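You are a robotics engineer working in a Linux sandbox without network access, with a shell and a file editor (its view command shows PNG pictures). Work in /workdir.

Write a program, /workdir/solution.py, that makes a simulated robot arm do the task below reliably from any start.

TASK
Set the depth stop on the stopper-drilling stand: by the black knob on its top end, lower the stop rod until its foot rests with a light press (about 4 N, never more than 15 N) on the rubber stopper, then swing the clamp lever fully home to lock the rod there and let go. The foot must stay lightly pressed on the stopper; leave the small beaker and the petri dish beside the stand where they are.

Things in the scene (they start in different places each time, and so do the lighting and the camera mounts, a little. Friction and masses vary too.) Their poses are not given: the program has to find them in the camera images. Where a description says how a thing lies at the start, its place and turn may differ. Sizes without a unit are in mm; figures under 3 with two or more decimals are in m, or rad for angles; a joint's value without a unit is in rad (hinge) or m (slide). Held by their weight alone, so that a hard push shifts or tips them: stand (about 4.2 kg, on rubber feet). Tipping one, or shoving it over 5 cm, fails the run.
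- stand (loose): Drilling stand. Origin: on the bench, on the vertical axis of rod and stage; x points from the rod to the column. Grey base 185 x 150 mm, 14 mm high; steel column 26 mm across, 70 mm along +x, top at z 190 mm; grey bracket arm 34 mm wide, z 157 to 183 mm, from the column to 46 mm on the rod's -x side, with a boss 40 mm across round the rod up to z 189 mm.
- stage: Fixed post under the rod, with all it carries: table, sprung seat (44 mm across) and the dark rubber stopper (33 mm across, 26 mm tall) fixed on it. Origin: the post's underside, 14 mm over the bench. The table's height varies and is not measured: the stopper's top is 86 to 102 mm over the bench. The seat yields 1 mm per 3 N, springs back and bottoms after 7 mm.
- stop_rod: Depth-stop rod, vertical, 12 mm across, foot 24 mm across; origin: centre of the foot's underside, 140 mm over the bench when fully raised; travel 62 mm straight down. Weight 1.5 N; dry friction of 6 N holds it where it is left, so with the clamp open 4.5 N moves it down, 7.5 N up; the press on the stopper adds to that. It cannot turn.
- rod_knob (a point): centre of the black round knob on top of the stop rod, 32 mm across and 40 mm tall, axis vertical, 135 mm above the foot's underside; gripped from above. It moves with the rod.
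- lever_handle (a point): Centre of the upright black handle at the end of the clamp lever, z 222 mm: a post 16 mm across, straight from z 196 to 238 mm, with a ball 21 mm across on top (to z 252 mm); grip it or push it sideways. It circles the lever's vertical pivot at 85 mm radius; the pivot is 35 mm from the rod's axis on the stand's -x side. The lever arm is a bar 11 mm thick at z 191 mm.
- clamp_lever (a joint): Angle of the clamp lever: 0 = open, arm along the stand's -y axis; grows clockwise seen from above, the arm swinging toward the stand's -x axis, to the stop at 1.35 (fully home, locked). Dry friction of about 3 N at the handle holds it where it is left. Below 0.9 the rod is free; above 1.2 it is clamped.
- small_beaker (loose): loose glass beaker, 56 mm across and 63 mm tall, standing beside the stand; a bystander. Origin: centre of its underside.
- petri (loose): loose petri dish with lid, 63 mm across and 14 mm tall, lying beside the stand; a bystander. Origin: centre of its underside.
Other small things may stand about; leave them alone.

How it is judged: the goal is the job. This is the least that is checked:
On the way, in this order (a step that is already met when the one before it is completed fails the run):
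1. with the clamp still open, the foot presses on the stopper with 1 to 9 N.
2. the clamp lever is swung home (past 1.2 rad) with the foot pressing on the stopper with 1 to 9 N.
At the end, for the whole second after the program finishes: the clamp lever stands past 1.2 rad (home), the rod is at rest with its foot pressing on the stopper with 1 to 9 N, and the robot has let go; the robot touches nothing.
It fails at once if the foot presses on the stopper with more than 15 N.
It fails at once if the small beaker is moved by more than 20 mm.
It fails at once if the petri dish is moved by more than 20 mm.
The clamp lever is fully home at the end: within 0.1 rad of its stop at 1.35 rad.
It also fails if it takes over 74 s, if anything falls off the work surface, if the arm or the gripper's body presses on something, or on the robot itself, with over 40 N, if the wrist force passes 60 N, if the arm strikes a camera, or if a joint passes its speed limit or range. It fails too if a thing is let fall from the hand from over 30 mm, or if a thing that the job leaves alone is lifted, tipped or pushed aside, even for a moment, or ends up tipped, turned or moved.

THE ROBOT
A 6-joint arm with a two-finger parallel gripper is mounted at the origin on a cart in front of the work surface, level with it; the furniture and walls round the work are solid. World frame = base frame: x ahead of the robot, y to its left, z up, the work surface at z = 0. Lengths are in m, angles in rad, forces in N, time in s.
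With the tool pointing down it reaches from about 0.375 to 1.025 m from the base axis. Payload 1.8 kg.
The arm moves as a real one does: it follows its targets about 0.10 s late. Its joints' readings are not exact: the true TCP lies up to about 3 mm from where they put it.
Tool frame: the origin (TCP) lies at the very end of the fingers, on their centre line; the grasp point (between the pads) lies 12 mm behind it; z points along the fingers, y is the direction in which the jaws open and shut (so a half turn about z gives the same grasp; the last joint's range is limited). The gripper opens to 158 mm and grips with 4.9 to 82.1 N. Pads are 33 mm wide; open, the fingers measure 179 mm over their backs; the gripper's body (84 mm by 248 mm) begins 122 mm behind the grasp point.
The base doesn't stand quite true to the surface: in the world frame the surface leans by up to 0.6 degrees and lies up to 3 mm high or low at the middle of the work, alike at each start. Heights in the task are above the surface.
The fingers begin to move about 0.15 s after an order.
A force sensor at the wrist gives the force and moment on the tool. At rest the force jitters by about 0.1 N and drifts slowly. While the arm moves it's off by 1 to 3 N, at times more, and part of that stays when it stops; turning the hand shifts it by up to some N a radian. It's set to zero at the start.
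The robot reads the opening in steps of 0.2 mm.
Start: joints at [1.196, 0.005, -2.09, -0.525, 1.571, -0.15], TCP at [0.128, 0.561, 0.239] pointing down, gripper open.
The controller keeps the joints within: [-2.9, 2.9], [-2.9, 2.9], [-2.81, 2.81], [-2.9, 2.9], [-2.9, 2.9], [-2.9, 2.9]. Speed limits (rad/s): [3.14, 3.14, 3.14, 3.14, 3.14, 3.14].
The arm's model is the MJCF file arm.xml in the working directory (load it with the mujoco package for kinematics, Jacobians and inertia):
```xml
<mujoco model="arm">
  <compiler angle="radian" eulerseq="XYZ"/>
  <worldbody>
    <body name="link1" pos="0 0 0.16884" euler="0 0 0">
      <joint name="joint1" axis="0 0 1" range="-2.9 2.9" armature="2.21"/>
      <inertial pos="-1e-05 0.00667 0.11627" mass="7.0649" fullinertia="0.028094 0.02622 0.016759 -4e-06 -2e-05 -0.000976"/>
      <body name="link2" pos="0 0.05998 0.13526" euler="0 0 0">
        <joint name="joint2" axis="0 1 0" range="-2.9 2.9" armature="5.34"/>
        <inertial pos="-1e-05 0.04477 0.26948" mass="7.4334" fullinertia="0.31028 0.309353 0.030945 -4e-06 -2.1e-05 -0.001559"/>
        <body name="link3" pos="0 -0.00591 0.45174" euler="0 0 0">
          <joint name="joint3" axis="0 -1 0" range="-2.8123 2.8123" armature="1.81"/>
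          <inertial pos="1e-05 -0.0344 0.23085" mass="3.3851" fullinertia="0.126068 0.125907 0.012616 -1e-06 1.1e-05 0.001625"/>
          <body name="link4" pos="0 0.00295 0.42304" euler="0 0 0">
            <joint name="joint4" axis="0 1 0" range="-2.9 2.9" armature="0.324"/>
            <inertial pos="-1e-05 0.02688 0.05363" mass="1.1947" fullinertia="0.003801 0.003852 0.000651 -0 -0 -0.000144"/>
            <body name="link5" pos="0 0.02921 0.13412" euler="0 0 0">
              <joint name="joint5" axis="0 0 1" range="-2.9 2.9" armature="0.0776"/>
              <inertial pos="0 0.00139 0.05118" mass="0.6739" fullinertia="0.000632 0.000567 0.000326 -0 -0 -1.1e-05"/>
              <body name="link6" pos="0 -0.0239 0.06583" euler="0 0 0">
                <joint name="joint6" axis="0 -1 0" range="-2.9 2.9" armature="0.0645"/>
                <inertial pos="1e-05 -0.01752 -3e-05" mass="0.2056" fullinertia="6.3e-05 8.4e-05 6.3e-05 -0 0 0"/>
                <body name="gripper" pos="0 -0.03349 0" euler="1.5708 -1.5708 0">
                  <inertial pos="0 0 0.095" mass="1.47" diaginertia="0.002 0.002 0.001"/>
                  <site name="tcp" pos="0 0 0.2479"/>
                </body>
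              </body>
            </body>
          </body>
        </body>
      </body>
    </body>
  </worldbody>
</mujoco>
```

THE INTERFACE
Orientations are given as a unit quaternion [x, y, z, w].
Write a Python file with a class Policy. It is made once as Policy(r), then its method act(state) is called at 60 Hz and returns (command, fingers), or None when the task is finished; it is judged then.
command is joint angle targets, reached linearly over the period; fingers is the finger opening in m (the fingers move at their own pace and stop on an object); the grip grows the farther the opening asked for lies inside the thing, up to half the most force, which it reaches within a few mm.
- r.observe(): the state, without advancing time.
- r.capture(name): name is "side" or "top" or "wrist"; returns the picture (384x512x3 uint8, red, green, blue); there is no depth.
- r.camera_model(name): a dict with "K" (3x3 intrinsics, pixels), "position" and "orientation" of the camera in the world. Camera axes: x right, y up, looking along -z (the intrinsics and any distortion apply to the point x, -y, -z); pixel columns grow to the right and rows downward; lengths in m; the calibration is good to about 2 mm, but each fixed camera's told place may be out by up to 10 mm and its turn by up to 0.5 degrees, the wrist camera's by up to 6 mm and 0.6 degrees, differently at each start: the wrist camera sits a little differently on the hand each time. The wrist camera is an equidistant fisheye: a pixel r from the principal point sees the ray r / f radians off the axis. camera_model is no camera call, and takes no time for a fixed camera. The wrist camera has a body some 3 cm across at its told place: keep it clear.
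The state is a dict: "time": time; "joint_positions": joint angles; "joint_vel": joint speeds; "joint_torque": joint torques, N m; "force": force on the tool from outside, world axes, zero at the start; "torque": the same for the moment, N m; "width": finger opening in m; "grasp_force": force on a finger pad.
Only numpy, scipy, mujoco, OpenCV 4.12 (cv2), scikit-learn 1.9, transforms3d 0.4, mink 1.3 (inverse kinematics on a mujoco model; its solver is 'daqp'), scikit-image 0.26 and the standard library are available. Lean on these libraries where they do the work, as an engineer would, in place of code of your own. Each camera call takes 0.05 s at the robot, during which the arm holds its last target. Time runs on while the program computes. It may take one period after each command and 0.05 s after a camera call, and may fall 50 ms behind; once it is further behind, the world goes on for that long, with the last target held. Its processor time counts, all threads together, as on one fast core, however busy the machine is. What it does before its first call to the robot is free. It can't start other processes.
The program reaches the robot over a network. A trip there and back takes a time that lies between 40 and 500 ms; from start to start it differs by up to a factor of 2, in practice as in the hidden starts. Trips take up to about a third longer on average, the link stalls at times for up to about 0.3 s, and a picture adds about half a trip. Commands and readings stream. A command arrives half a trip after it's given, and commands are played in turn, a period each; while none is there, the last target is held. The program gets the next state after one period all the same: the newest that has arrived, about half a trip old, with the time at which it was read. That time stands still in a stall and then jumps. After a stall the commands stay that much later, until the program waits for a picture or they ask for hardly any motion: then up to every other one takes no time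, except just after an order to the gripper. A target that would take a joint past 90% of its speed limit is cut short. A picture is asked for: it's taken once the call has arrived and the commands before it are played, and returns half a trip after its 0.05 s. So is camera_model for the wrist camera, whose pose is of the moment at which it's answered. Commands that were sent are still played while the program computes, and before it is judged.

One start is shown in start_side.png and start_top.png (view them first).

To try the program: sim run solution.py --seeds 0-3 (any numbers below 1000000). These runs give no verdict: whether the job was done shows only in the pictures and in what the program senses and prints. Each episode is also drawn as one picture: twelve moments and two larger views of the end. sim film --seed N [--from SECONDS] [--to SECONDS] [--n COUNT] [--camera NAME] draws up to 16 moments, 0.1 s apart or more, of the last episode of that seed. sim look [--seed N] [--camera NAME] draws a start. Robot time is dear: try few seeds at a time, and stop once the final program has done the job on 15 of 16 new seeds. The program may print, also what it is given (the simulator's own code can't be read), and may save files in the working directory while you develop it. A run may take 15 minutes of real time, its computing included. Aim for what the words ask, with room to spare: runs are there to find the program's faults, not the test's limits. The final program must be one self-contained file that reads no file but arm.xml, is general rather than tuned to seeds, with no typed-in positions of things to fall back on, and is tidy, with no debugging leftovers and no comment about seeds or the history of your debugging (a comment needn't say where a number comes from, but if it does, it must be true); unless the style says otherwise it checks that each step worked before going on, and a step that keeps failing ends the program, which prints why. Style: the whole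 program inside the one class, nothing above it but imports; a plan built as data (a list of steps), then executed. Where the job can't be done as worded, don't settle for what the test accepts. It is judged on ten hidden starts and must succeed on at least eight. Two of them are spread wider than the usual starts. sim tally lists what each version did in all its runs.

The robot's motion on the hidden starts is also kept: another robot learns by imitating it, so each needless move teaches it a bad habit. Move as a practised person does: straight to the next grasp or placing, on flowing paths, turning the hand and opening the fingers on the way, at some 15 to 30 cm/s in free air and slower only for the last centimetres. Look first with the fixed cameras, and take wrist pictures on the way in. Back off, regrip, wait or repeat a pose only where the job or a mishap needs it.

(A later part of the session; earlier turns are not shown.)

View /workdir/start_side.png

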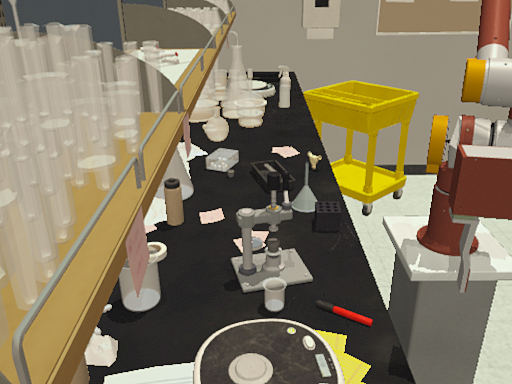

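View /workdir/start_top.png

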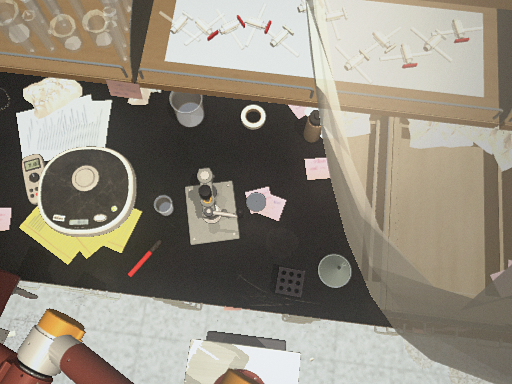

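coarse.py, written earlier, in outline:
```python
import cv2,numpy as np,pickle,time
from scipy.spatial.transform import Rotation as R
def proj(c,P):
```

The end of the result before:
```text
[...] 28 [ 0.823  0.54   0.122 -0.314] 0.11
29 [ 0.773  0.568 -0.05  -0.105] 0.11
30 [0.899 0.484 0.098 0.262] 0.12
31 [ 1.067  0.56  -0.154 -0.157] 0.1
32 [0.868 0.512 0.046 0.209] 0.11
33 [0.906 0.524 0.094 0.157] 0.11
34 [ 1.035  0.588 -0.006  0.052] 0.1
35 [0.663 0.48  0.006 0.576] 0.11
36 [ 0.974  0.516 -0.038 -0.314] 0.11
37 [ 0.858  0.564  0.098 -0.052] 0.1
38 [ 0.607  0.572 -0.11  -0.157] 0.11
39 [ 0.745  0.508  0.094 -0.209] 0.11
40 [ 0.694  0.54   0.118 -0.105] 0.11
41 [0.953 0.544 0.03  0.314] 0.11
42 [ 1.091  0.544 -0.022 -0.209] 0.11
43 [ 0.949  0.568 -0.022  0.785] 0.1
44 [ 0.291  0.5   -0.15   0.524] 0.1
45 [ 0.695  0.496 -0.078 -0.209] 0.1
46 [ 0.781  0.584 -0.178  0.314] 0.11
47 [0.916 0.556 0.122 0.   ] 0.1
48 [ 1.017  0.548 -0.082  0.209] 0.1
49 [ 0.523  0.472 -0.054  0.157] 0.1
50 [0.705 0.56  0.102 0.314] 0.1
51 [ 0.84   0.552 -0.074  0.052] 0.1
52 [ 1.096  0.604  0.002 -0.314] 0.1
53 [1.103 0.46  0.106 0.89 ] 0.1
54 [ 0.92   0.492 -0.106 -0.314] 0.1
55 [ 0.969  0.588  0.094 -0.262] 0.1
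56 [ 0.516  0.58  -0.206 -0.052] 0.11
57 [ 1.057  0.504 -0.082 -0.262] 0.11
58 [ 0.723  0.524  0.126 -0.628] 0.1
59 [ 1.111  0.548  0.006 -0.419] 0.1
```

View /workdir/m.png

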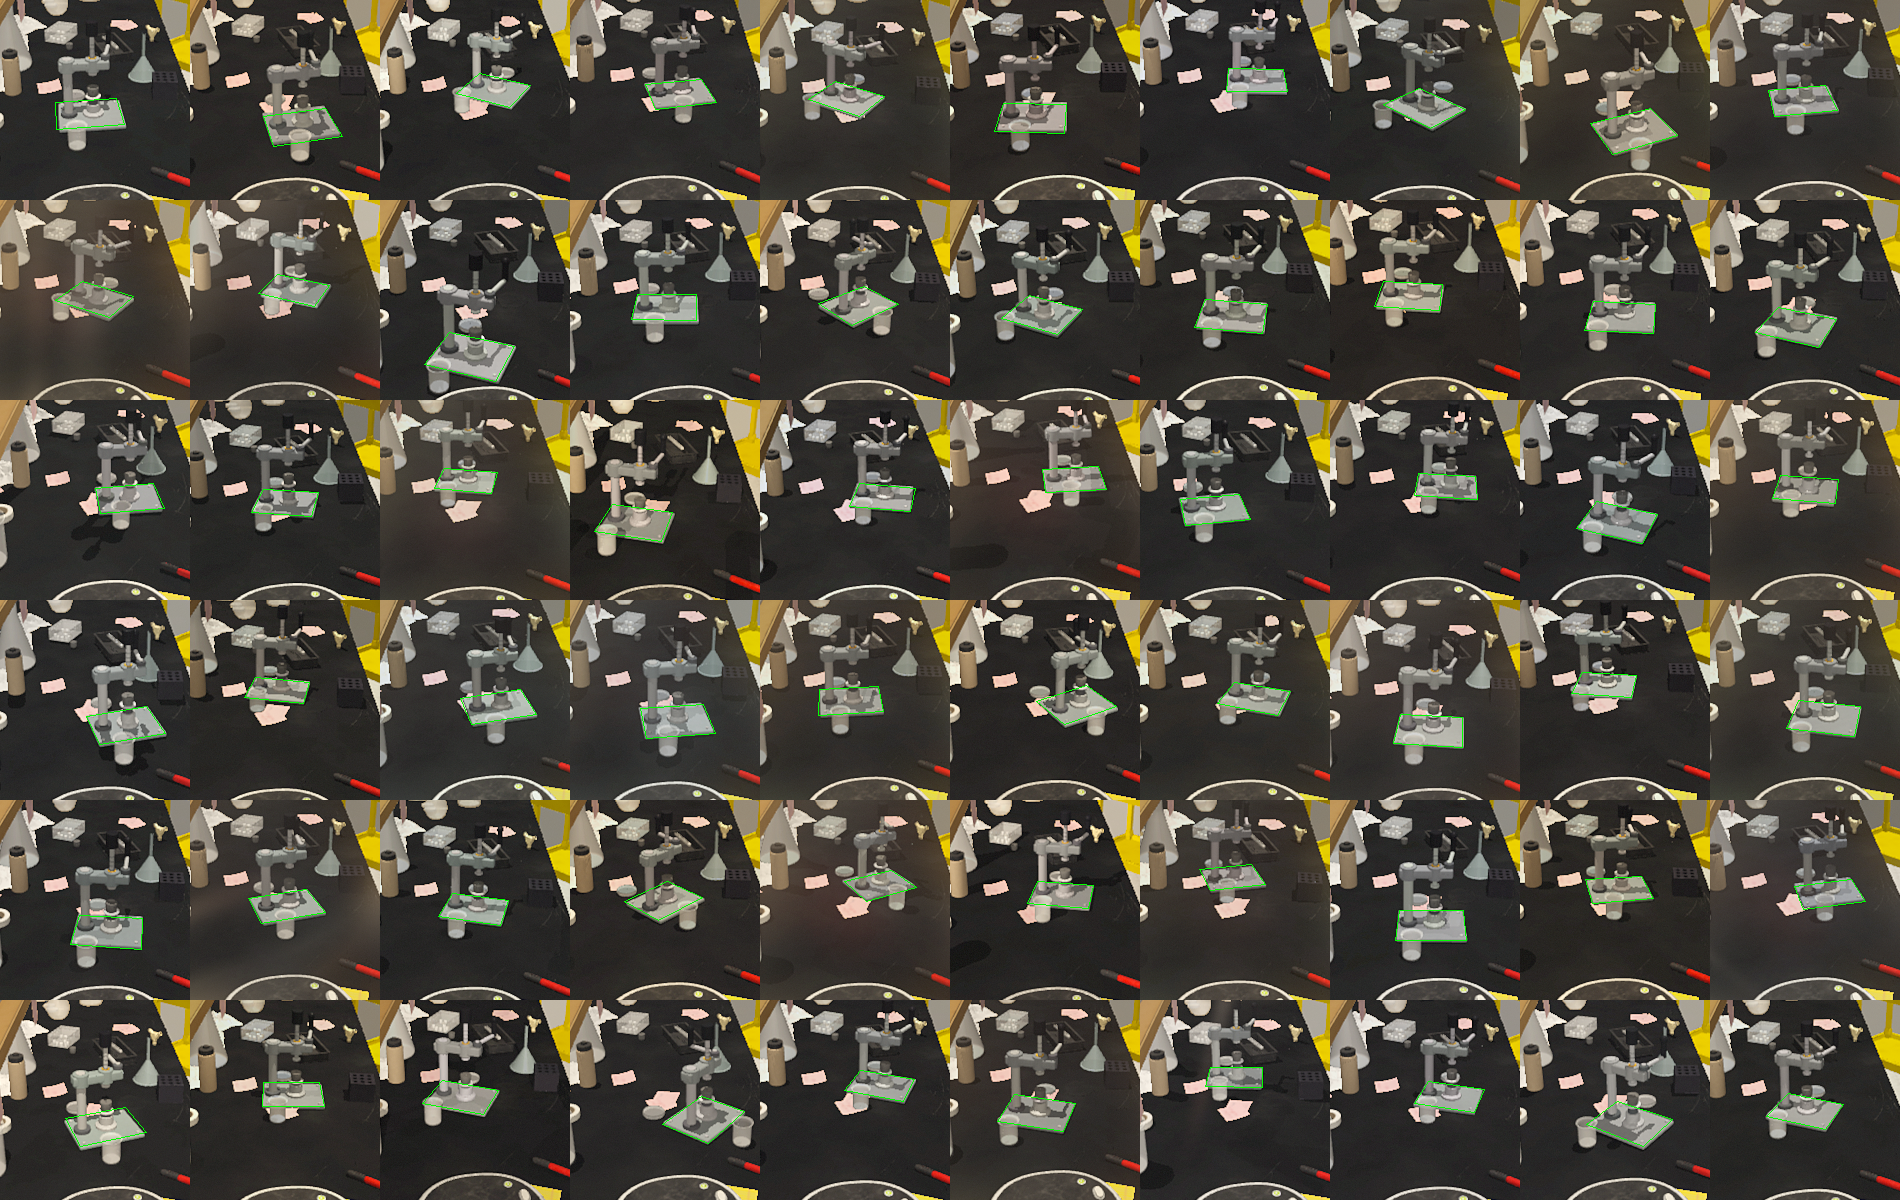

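```bash
cd /workdir; (sed -n '1,/^if __name__/p' coarse.py | head -n -1; cat <<'E'
import mujoco,mink
from scipy.spatial.transform import Slerp
class Policy:
    def __init__(s,r):
        s.r=r;s.m=mujoco.MjModel.from_xml_path('arm.xml');s.c=mink.Configuration(s.m);s.t=mink.FrameTask('tcp','site',1.,.3);s.g=s.run()
    def act(s,st): return next(s.g,None)
    def move(s,p,Q,T):
        P=s.c.get_transform_frame_to_world('tcp','site');p0=P.translation().copy();sl=Slerp([0,1],R.concatenate([R.from_matrix(P.rotation().as_matrix()),Q]))
        for u in np.linspace(0,1,int(T*60)):
            u=u**3*(10-15*u+6*u*u);s.t.set_target(mink.SE3.from_rotation_and_translation(mink.SO3.from_matrix(sl(u).as_matrix()),p0+u*(p-p0)))
            for _ in range(2): s.c.integrate_inplace(mink.solve_ik(s.c,[s.t],1.,'daqp',1e-8),1.)
            yield s.c.q,.06
    def run(s):
        r=s.r;d={n:(r.capture(n),r.camera_model(n)) for n in('top','side','wrist')};d['state']=r.observe();s.c.update(d['state']['joint_positions'])
        b=d['coarse']=coarse(d);print(b);d['views']=[]
        for off,T in(((-.08,.12),3.),((-.08,.03),1.)):
            yield from s.move(np.array([b[1]+off[0],b[2]+off[1],.33]),R.from_euler('xy',[np.pi,-.15 if b[1]>.55 else 0]),T)
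            im=r.capture('wrist');st=r.observe();d['views'].append((im,r.camera_model('wrist'),st,r.observe()))
        pickle.dump(d,open('data/w_%d.pkl'%int(b[1]*1000),'wb'))
E
) > ex.py; sim run ex.py --seeds 0-2; python - <<'E'
import pickle,glob,cv2,numpy as np
D=[pickle.load(open(f,'rb')) for f in sorted(glob.glob('data/w_*'))]
cv2.imwrite('m.png',cv2.resize(np.hstack([np.vstack([v[0][...,::-1] for v in d['views']]) for d in D]),None,fx=1.3,fy=1.3))
for d in D:
  for v in d['views']:print(v[2]['joint_positions']-v[3]['joint_positions'],v[2]['width'])
E
```

View /workdir/m.png

```text
seed 0: ran (6.35 s, 0.1 s of it while the program computed)
  peaks (forces smoothed over 0.04 s; joint_speed as a share of its limit): {'wrist_N': 1.14, 'joint_speed': 0.23}
  printed:
    (np.float32(0.6122814), np.float64(0.5720000000000003), np.float64(0.034000000000000474), np.float64(0.10471975511965978))
seed 1: ran (6.4 s, 0.09 s of it while the program computed)
  peaks (forces smoothed over 0.04 s; joint_speed as a share of its limit): {'wrist_N': 1.11, 'joint_speed': 0.18}
  printed:
    (np.float32(0.7471874), np.float64(0.5040000000000002), np.float64(0.13000000000000056), np.float64(0.20943951023931956))
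seed 2: ran (6.17 s, 0.1 s of it while the program computed)
  peaks (forces smoothed over 0.04 s; joint_speed as a share of its limit): {'wrist_N': 1.06, 'joint_speed': 0.32}
  printed:
    (np.float32(0.43767127), np.float64(0.5160000000000002), np.float64(-0.09799999999999964), np.float64(-0.47123889803846897))
seed 0 drawn, picture: /workdir/pics/film_7_0.png
seed 1 drawn, picture: /workdir/pics/film_7_1.png
seed 2 drawn, picture: /workdir/pics/film_7_2.png
3 run
[ 9.50821120e-06 -2.49825349e-05 -8.12509833e-05 -1.32075121e-05
 -1.42733903e-05 -4.69140402e-05] 0.060003
[-6.88969385e-05 -9.60279603e-06  1.74763352e-04 -5.41285248e-05
 -1.39392475e-04  4.75948495e-04] 0.060003
[-2.20924416e-06 -1.48153693e-04 -1.78407518e-04  2.00724559e-04
 -2.88981765e-05 -1.45748171e-05] 0.060003
[-5.01723090e-05  2.43657197e-05 -3.06869238e-05  2.25990919e-05
 -9.57736775e-05  5.47439695e-04] 0.060003
[ 3.38634324e-06 -4.77174474e-05 -1.26882983e-04  1.46616777e-04
 -4.25642021e-05 -4.59335801e-05] 0.060003
[-7.04924689e-05  2.17135594e-04  2.32357445e-04 -5.08076790e-04
 -2.53709693e-04  5.60511850e-04] 0.060003
```

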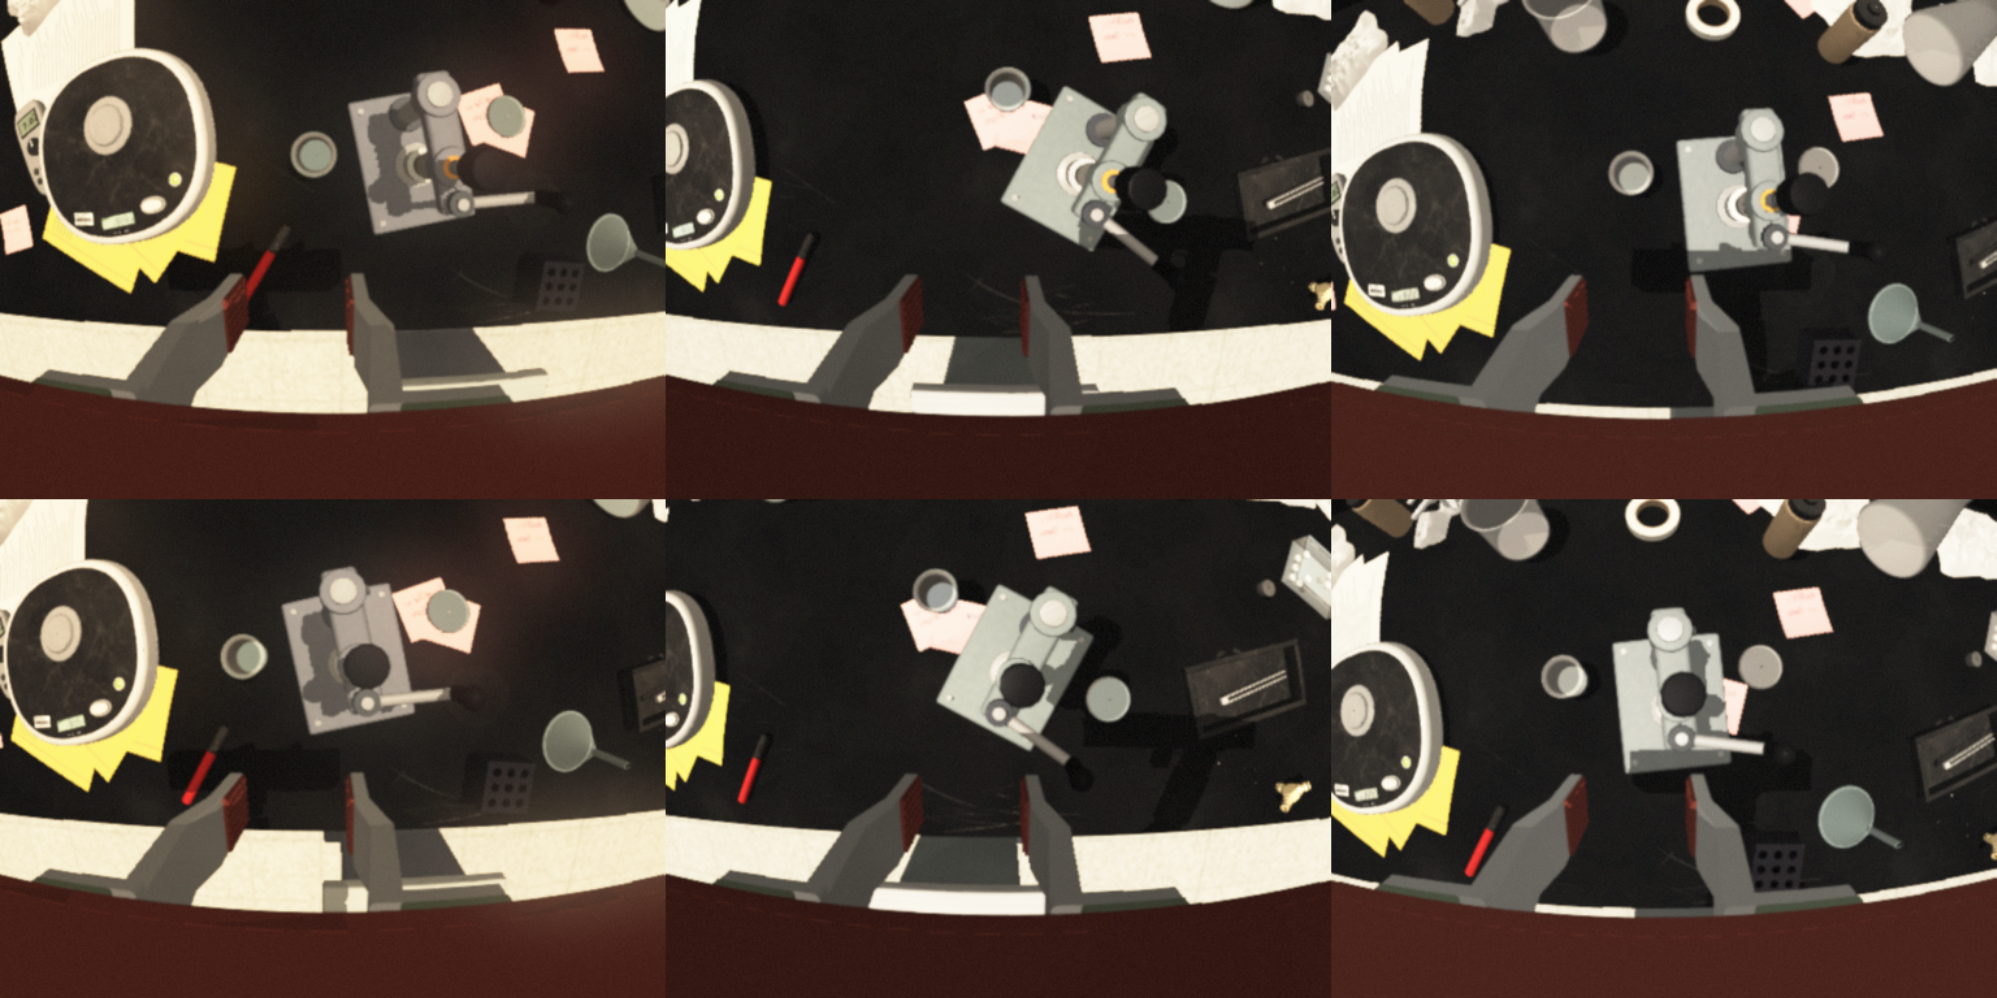

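```bash
cd /workdir; cat > z.py <<'E'
import pickle,glob,cv2,numpy as np
from coarse import *
D=[pickle.load(open(f,'rb')) for f in sorted(glob.glob('data/w_*'))]
g=lambda a:(255*(a/255)**.7).astype('u1')
cv2.imwrite('m.png',np.hstack([np.vstack([cv2.resize(g(v[0][40:230,x:x+190,::-1]),None,fx=3.4,fy=3.4,interpolation=cv2.INTER_CUBIC) for v,x in zip(d['views'],(255,195))]) for d in D]))
L=pickle.load(open('looks.pkl','rb'));ims=[]
for s in range(40):
    d=L[s];b=coarse(d);im,c=d['side']
    X,Z=np.meshgrid(np.arange(-.04,.04,.001),np.arange(.32,0.0,-.001))
    def o(dx,dz):return cv2.remap(im,proj(c,np.stack([X+b[1]+dx,X*0+b[2],Z+dz],-1)).astype('f4'),None,cv2.INTER_CUBIC)
    a=o(0,0).astype('f4');w=cv2.GaussianBlur(a[...,0]-a[...,2],(0,0),3)[105:160];i,j=np.unravel_index(w.argmax(),w.shape)
    a=g(o(X[0,j],Z[i+105,0]-.187))[...,::-1].copy();a[[25,65,180,218,234],::6]=(0,255,0);ims.append(a)
cv2.imwrite('m2.png',cv2.resize(np.vstack([np.hstack(ims[i*20:i*20+20]) for i in range(2)]),None,fx=1.25,fy=1.6))
E
python z.py
```

View /workdir/m.png

View /workdir/m2.png

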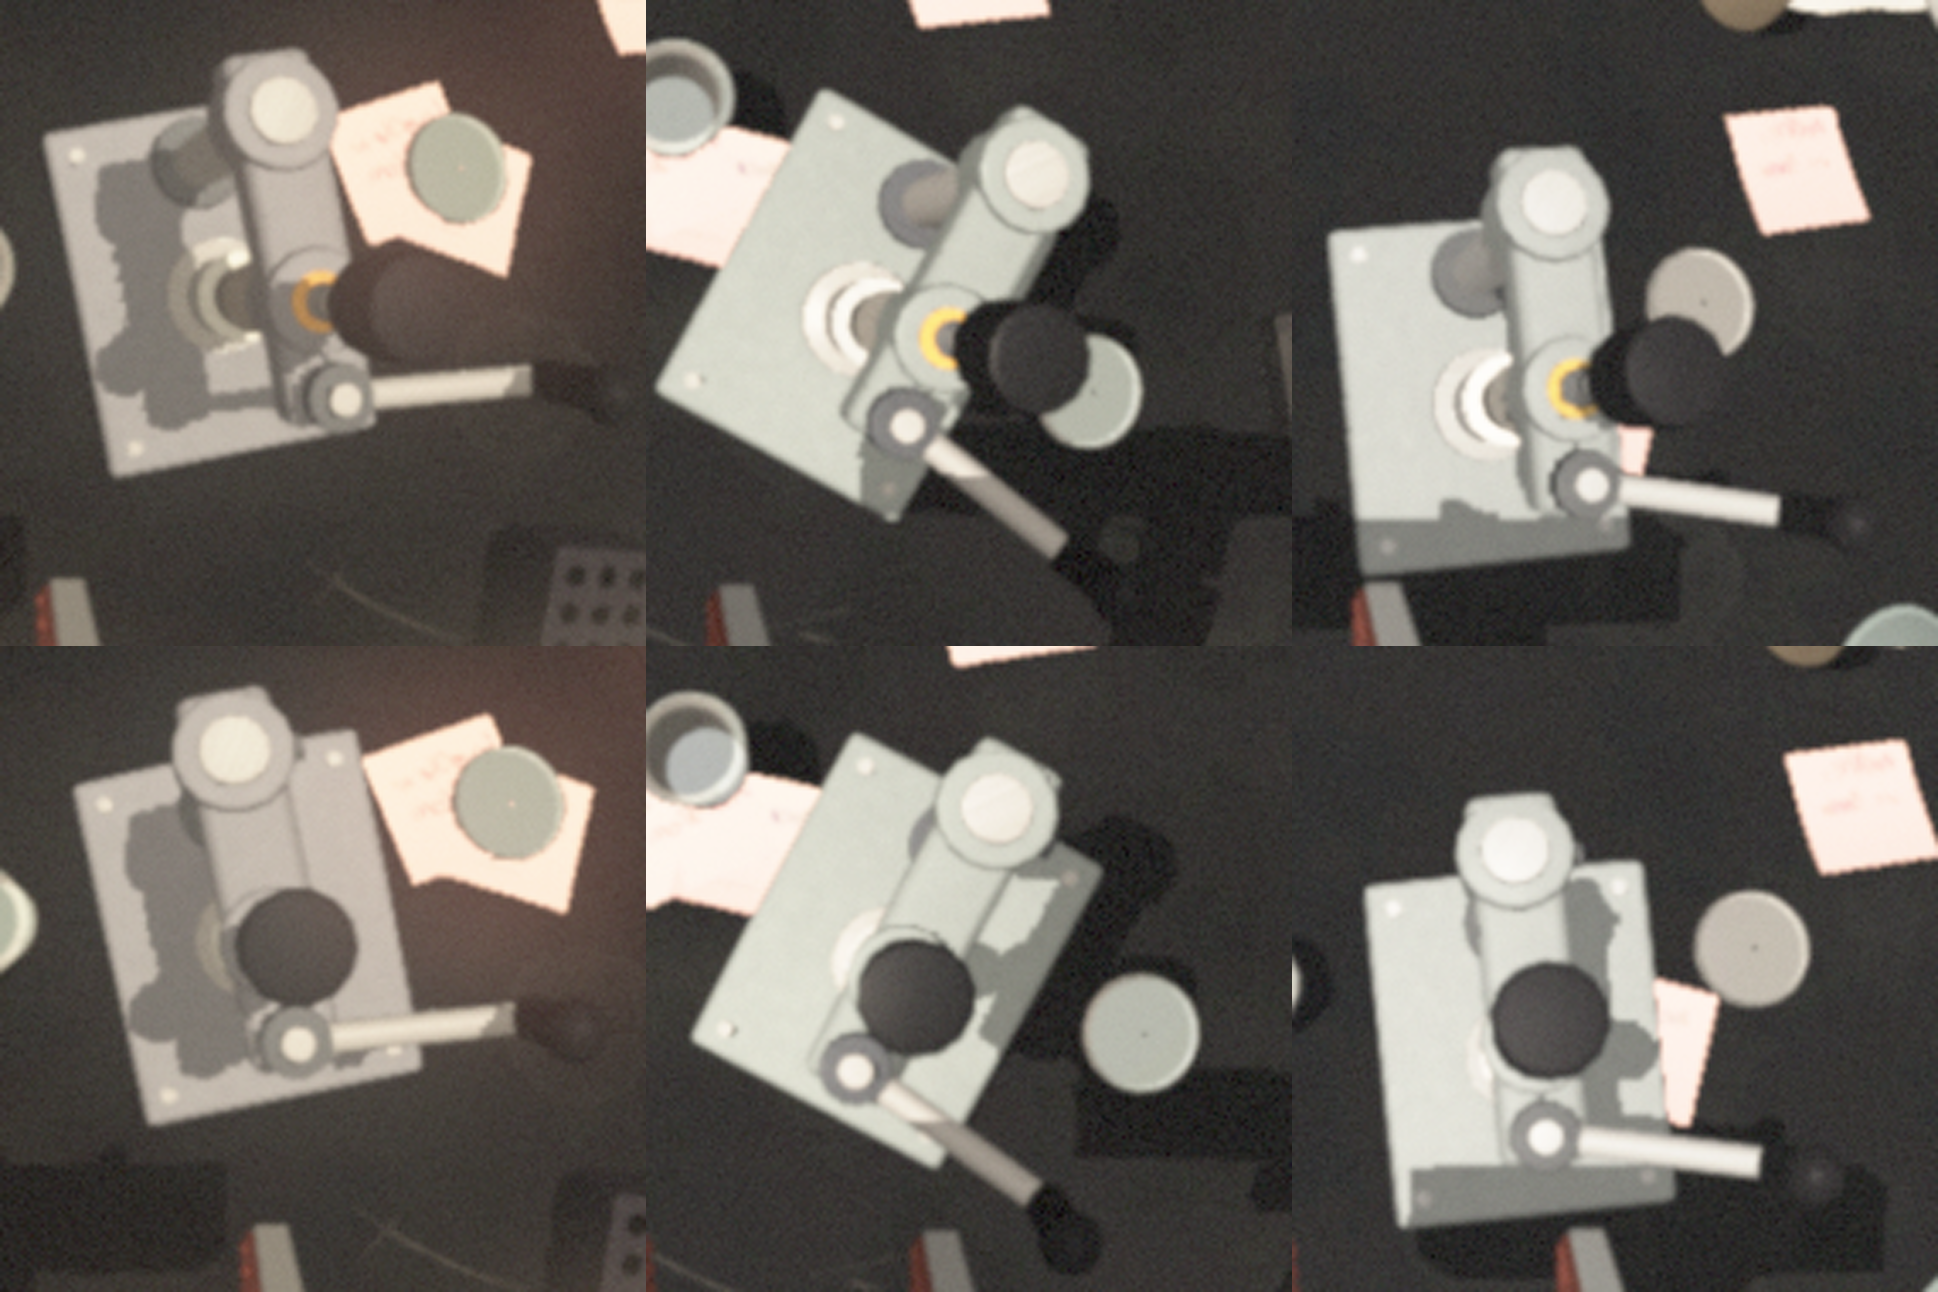

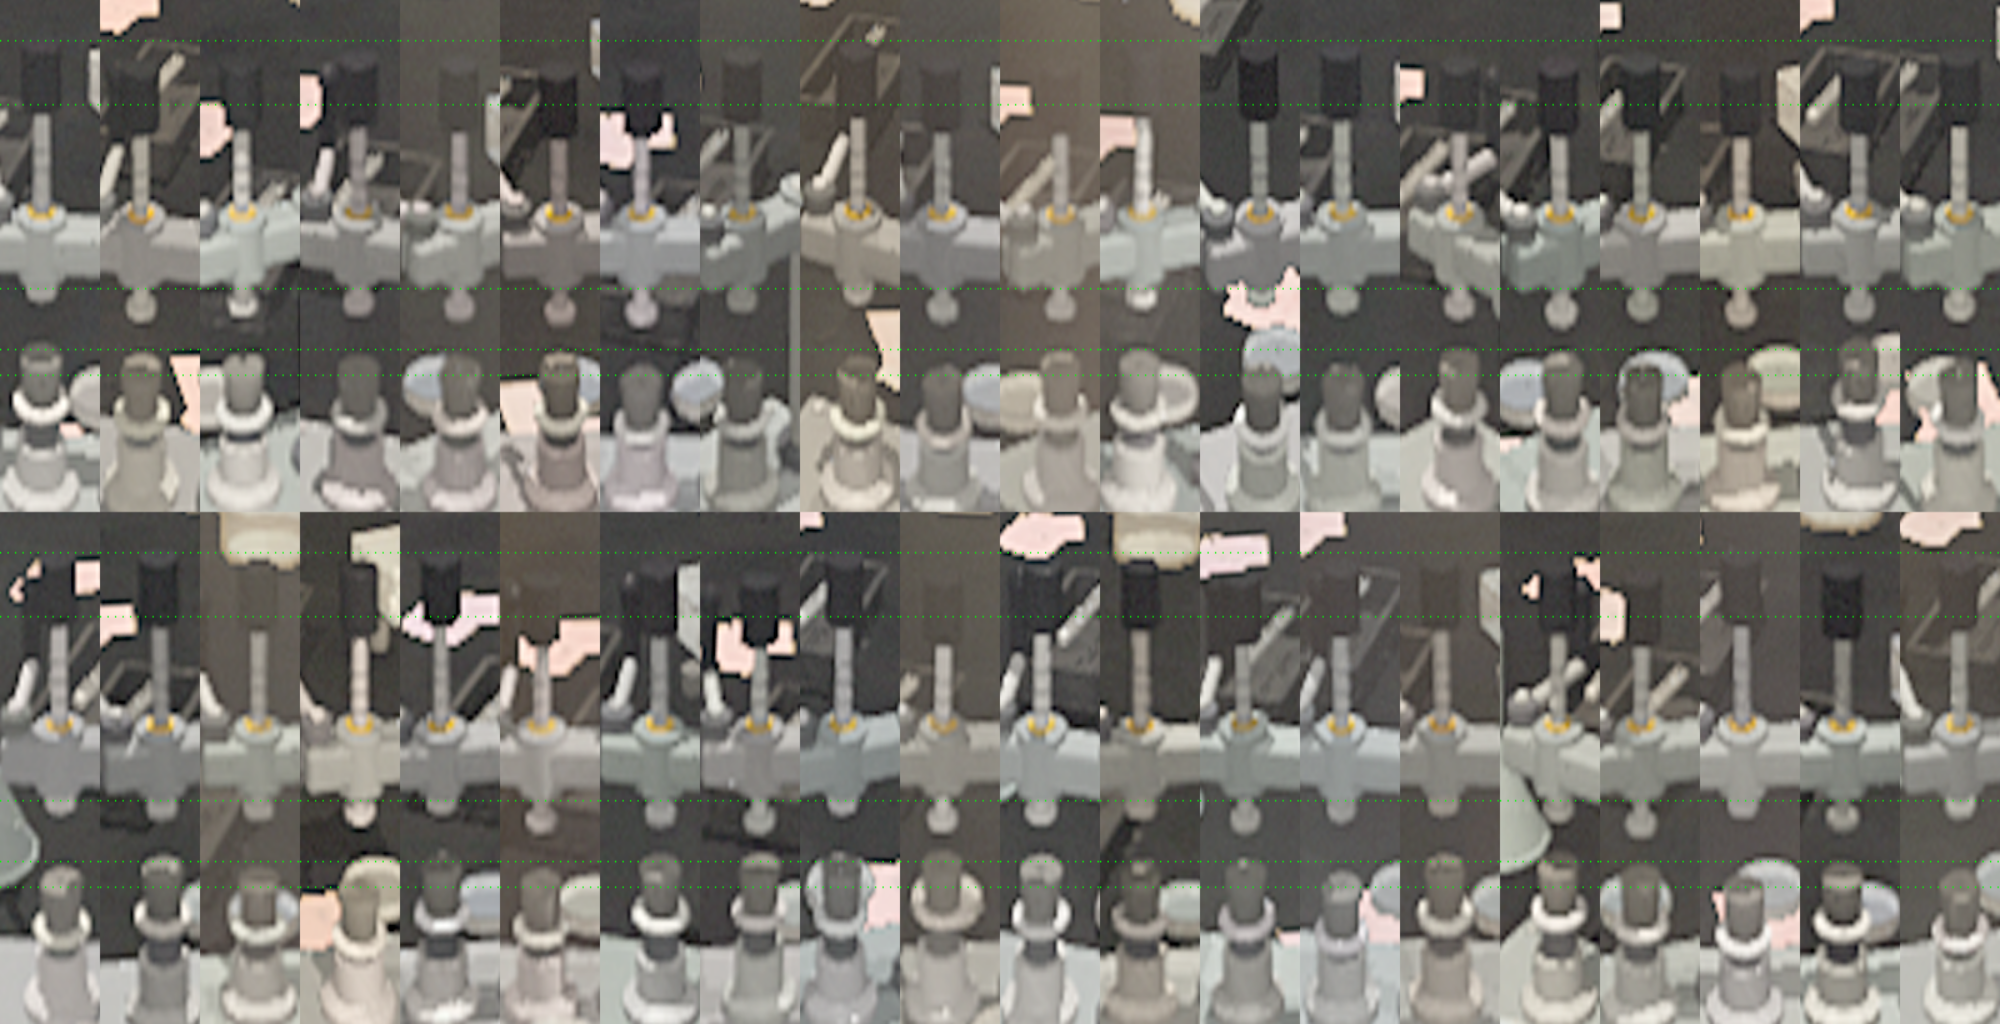

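View /workdir/pics/film_7_0.png

```bash
cd /workdir; cat > p.py <<'E'
import pickle,glob,cv2,numpy as np,mujoco
from scipy.spatial.transform import Rotation as R
d=pickle.load(open(sorted(glob.glob('data/g*'))[0],'rb'))
m=mujoco.MjModel.from_xml_path('arm.xml');D=mujoco.MjData(m);D.qpos[:]=d['state']['joint_positions'];mujoco.mj_kinematics(m,D)
T=D.site_xmat[0].reshape(3,3);c=d['wrist'][1];p=T.T@(c['position']-D.site_xpos[0]);Q=T.T@R.from_quat(c['orientation']).as_matrix();K=c['K']
def proj(P):
    v=(P-p)@Q*[1,-1,-1];r=np.hypot(v[...,0],v[...,1]);return v[...,:2]*(np.arctan2(r,v[...,2])/r)[...,None]*K[0,0]+K[:2,2]
X,Z=np.meshgrid(np.arange(-.03,.03,.0004),np.arange(-.06,.02,.0004));rows=[]
for y in(-.079,.079):
    r=[cv2.remap(cv2.imread(f'pics/look_{i}.png'),proj(np.stack([X,X*0+y,Z],-1)).astype('f4'),None,cv2.INTER_CUBIC) for i in range(30,42)]
    r.append(np.mean(r,0).astype('u1'));a=np.hstack(r);f=a.astype('f4')
    red=np.clip((f[...,2]-2*f[...,1]+f[...,0])*4+60,0,255).astype('u1')
    a[::25,::5]=(0,255,0);a[::5,::25]=(0,255,0);rows+=[a,np.dstack([red]*3)]
cv2.imwrite('m.png',np.vstack(rows))
E
python p.py; python -c "import mujoco;print(mujoco.__version__, mujoco.mj_multiRay.__doc__)"
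```

View /workdir/m.png

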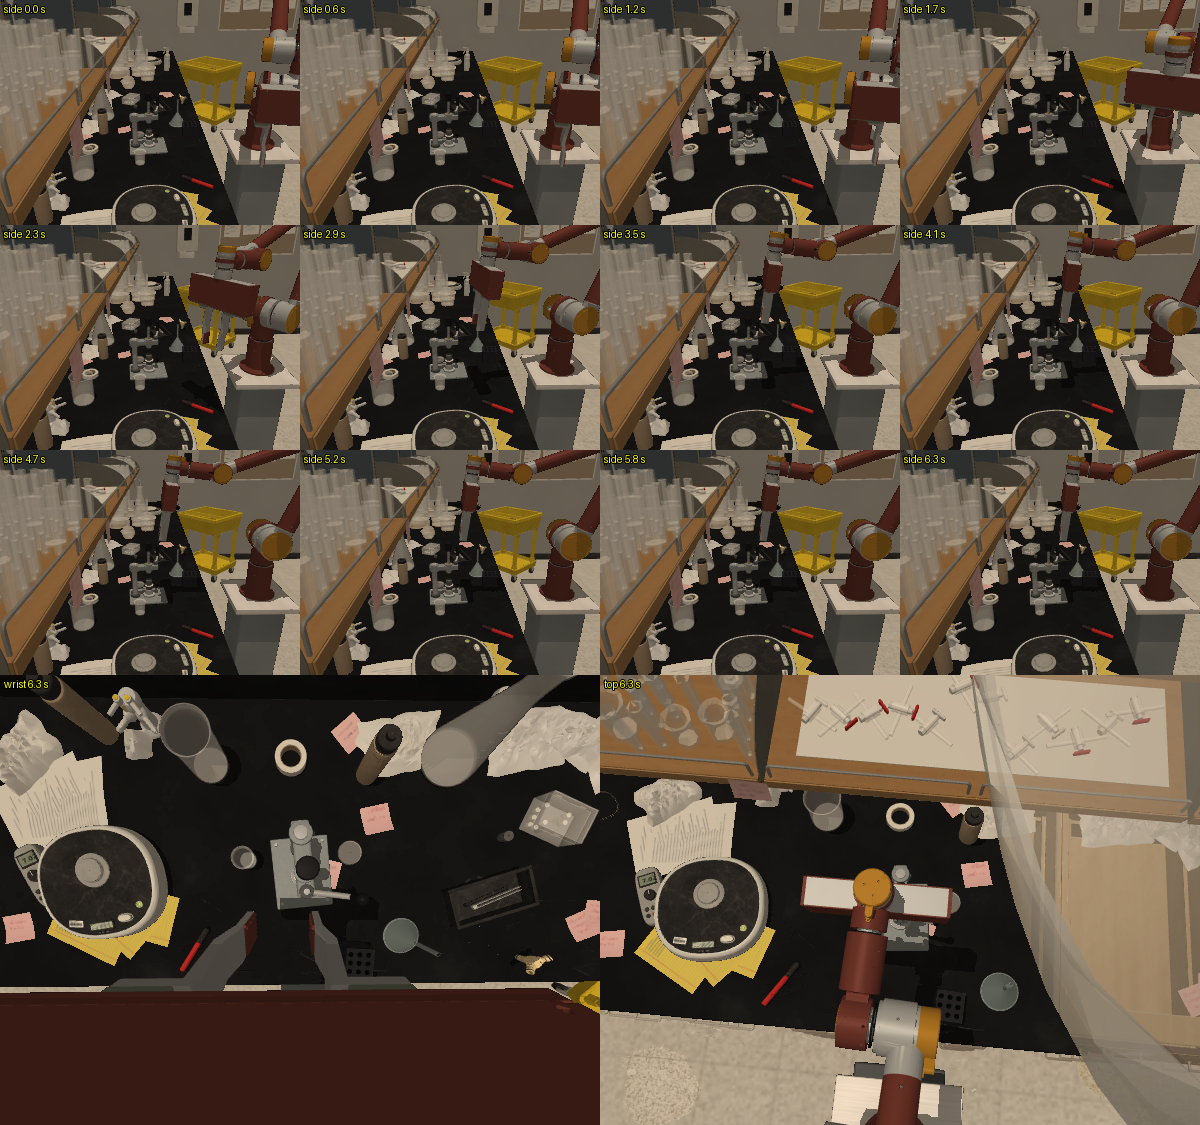

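```text
3.10.0 mj_multiRay(m: mujoco._structs.MjModel, d: mujoco._structs.MjData, pnt: typing.Annotated[numpy.typing.NDArray[numpy.float64], "[3, 1]"], vec: typing.Annotated[numpy.typing.NDArray[numpy.float64], "[m, 1]"], geomgroup: typing.Annotated[numpy.typing.NDArray[numpy.uint8], "[6, 1]"] | None, flg_static: bool, bodyexclude: typing.SupportsInt | typing.SupportsIndex, geomid: typing.Annotated[numpy.typing.NDArray[numpy.int32], "[m, 1]", "flags.writeable"], dist: typing.Annotated[numpy.typing.NDArray[numpy.float64], "[m, 1]", "flags.writeable"], normal: typing.Annotated[numpy.typing.NDArray[numpy.float64], "[m, 1]", "flags.writeable"] | None, nray: typing.SupportsInt | typing.SupportsIndex, cutoff: typing.SupportsFloat | typing.SupportsIndex) -> None

Intersect multiple rays emanating from a single point, compute normals if given. Similar semantics to mj_ray, but vec, normal and dist are arrays. Geoms further than cutoff are ignored.
```

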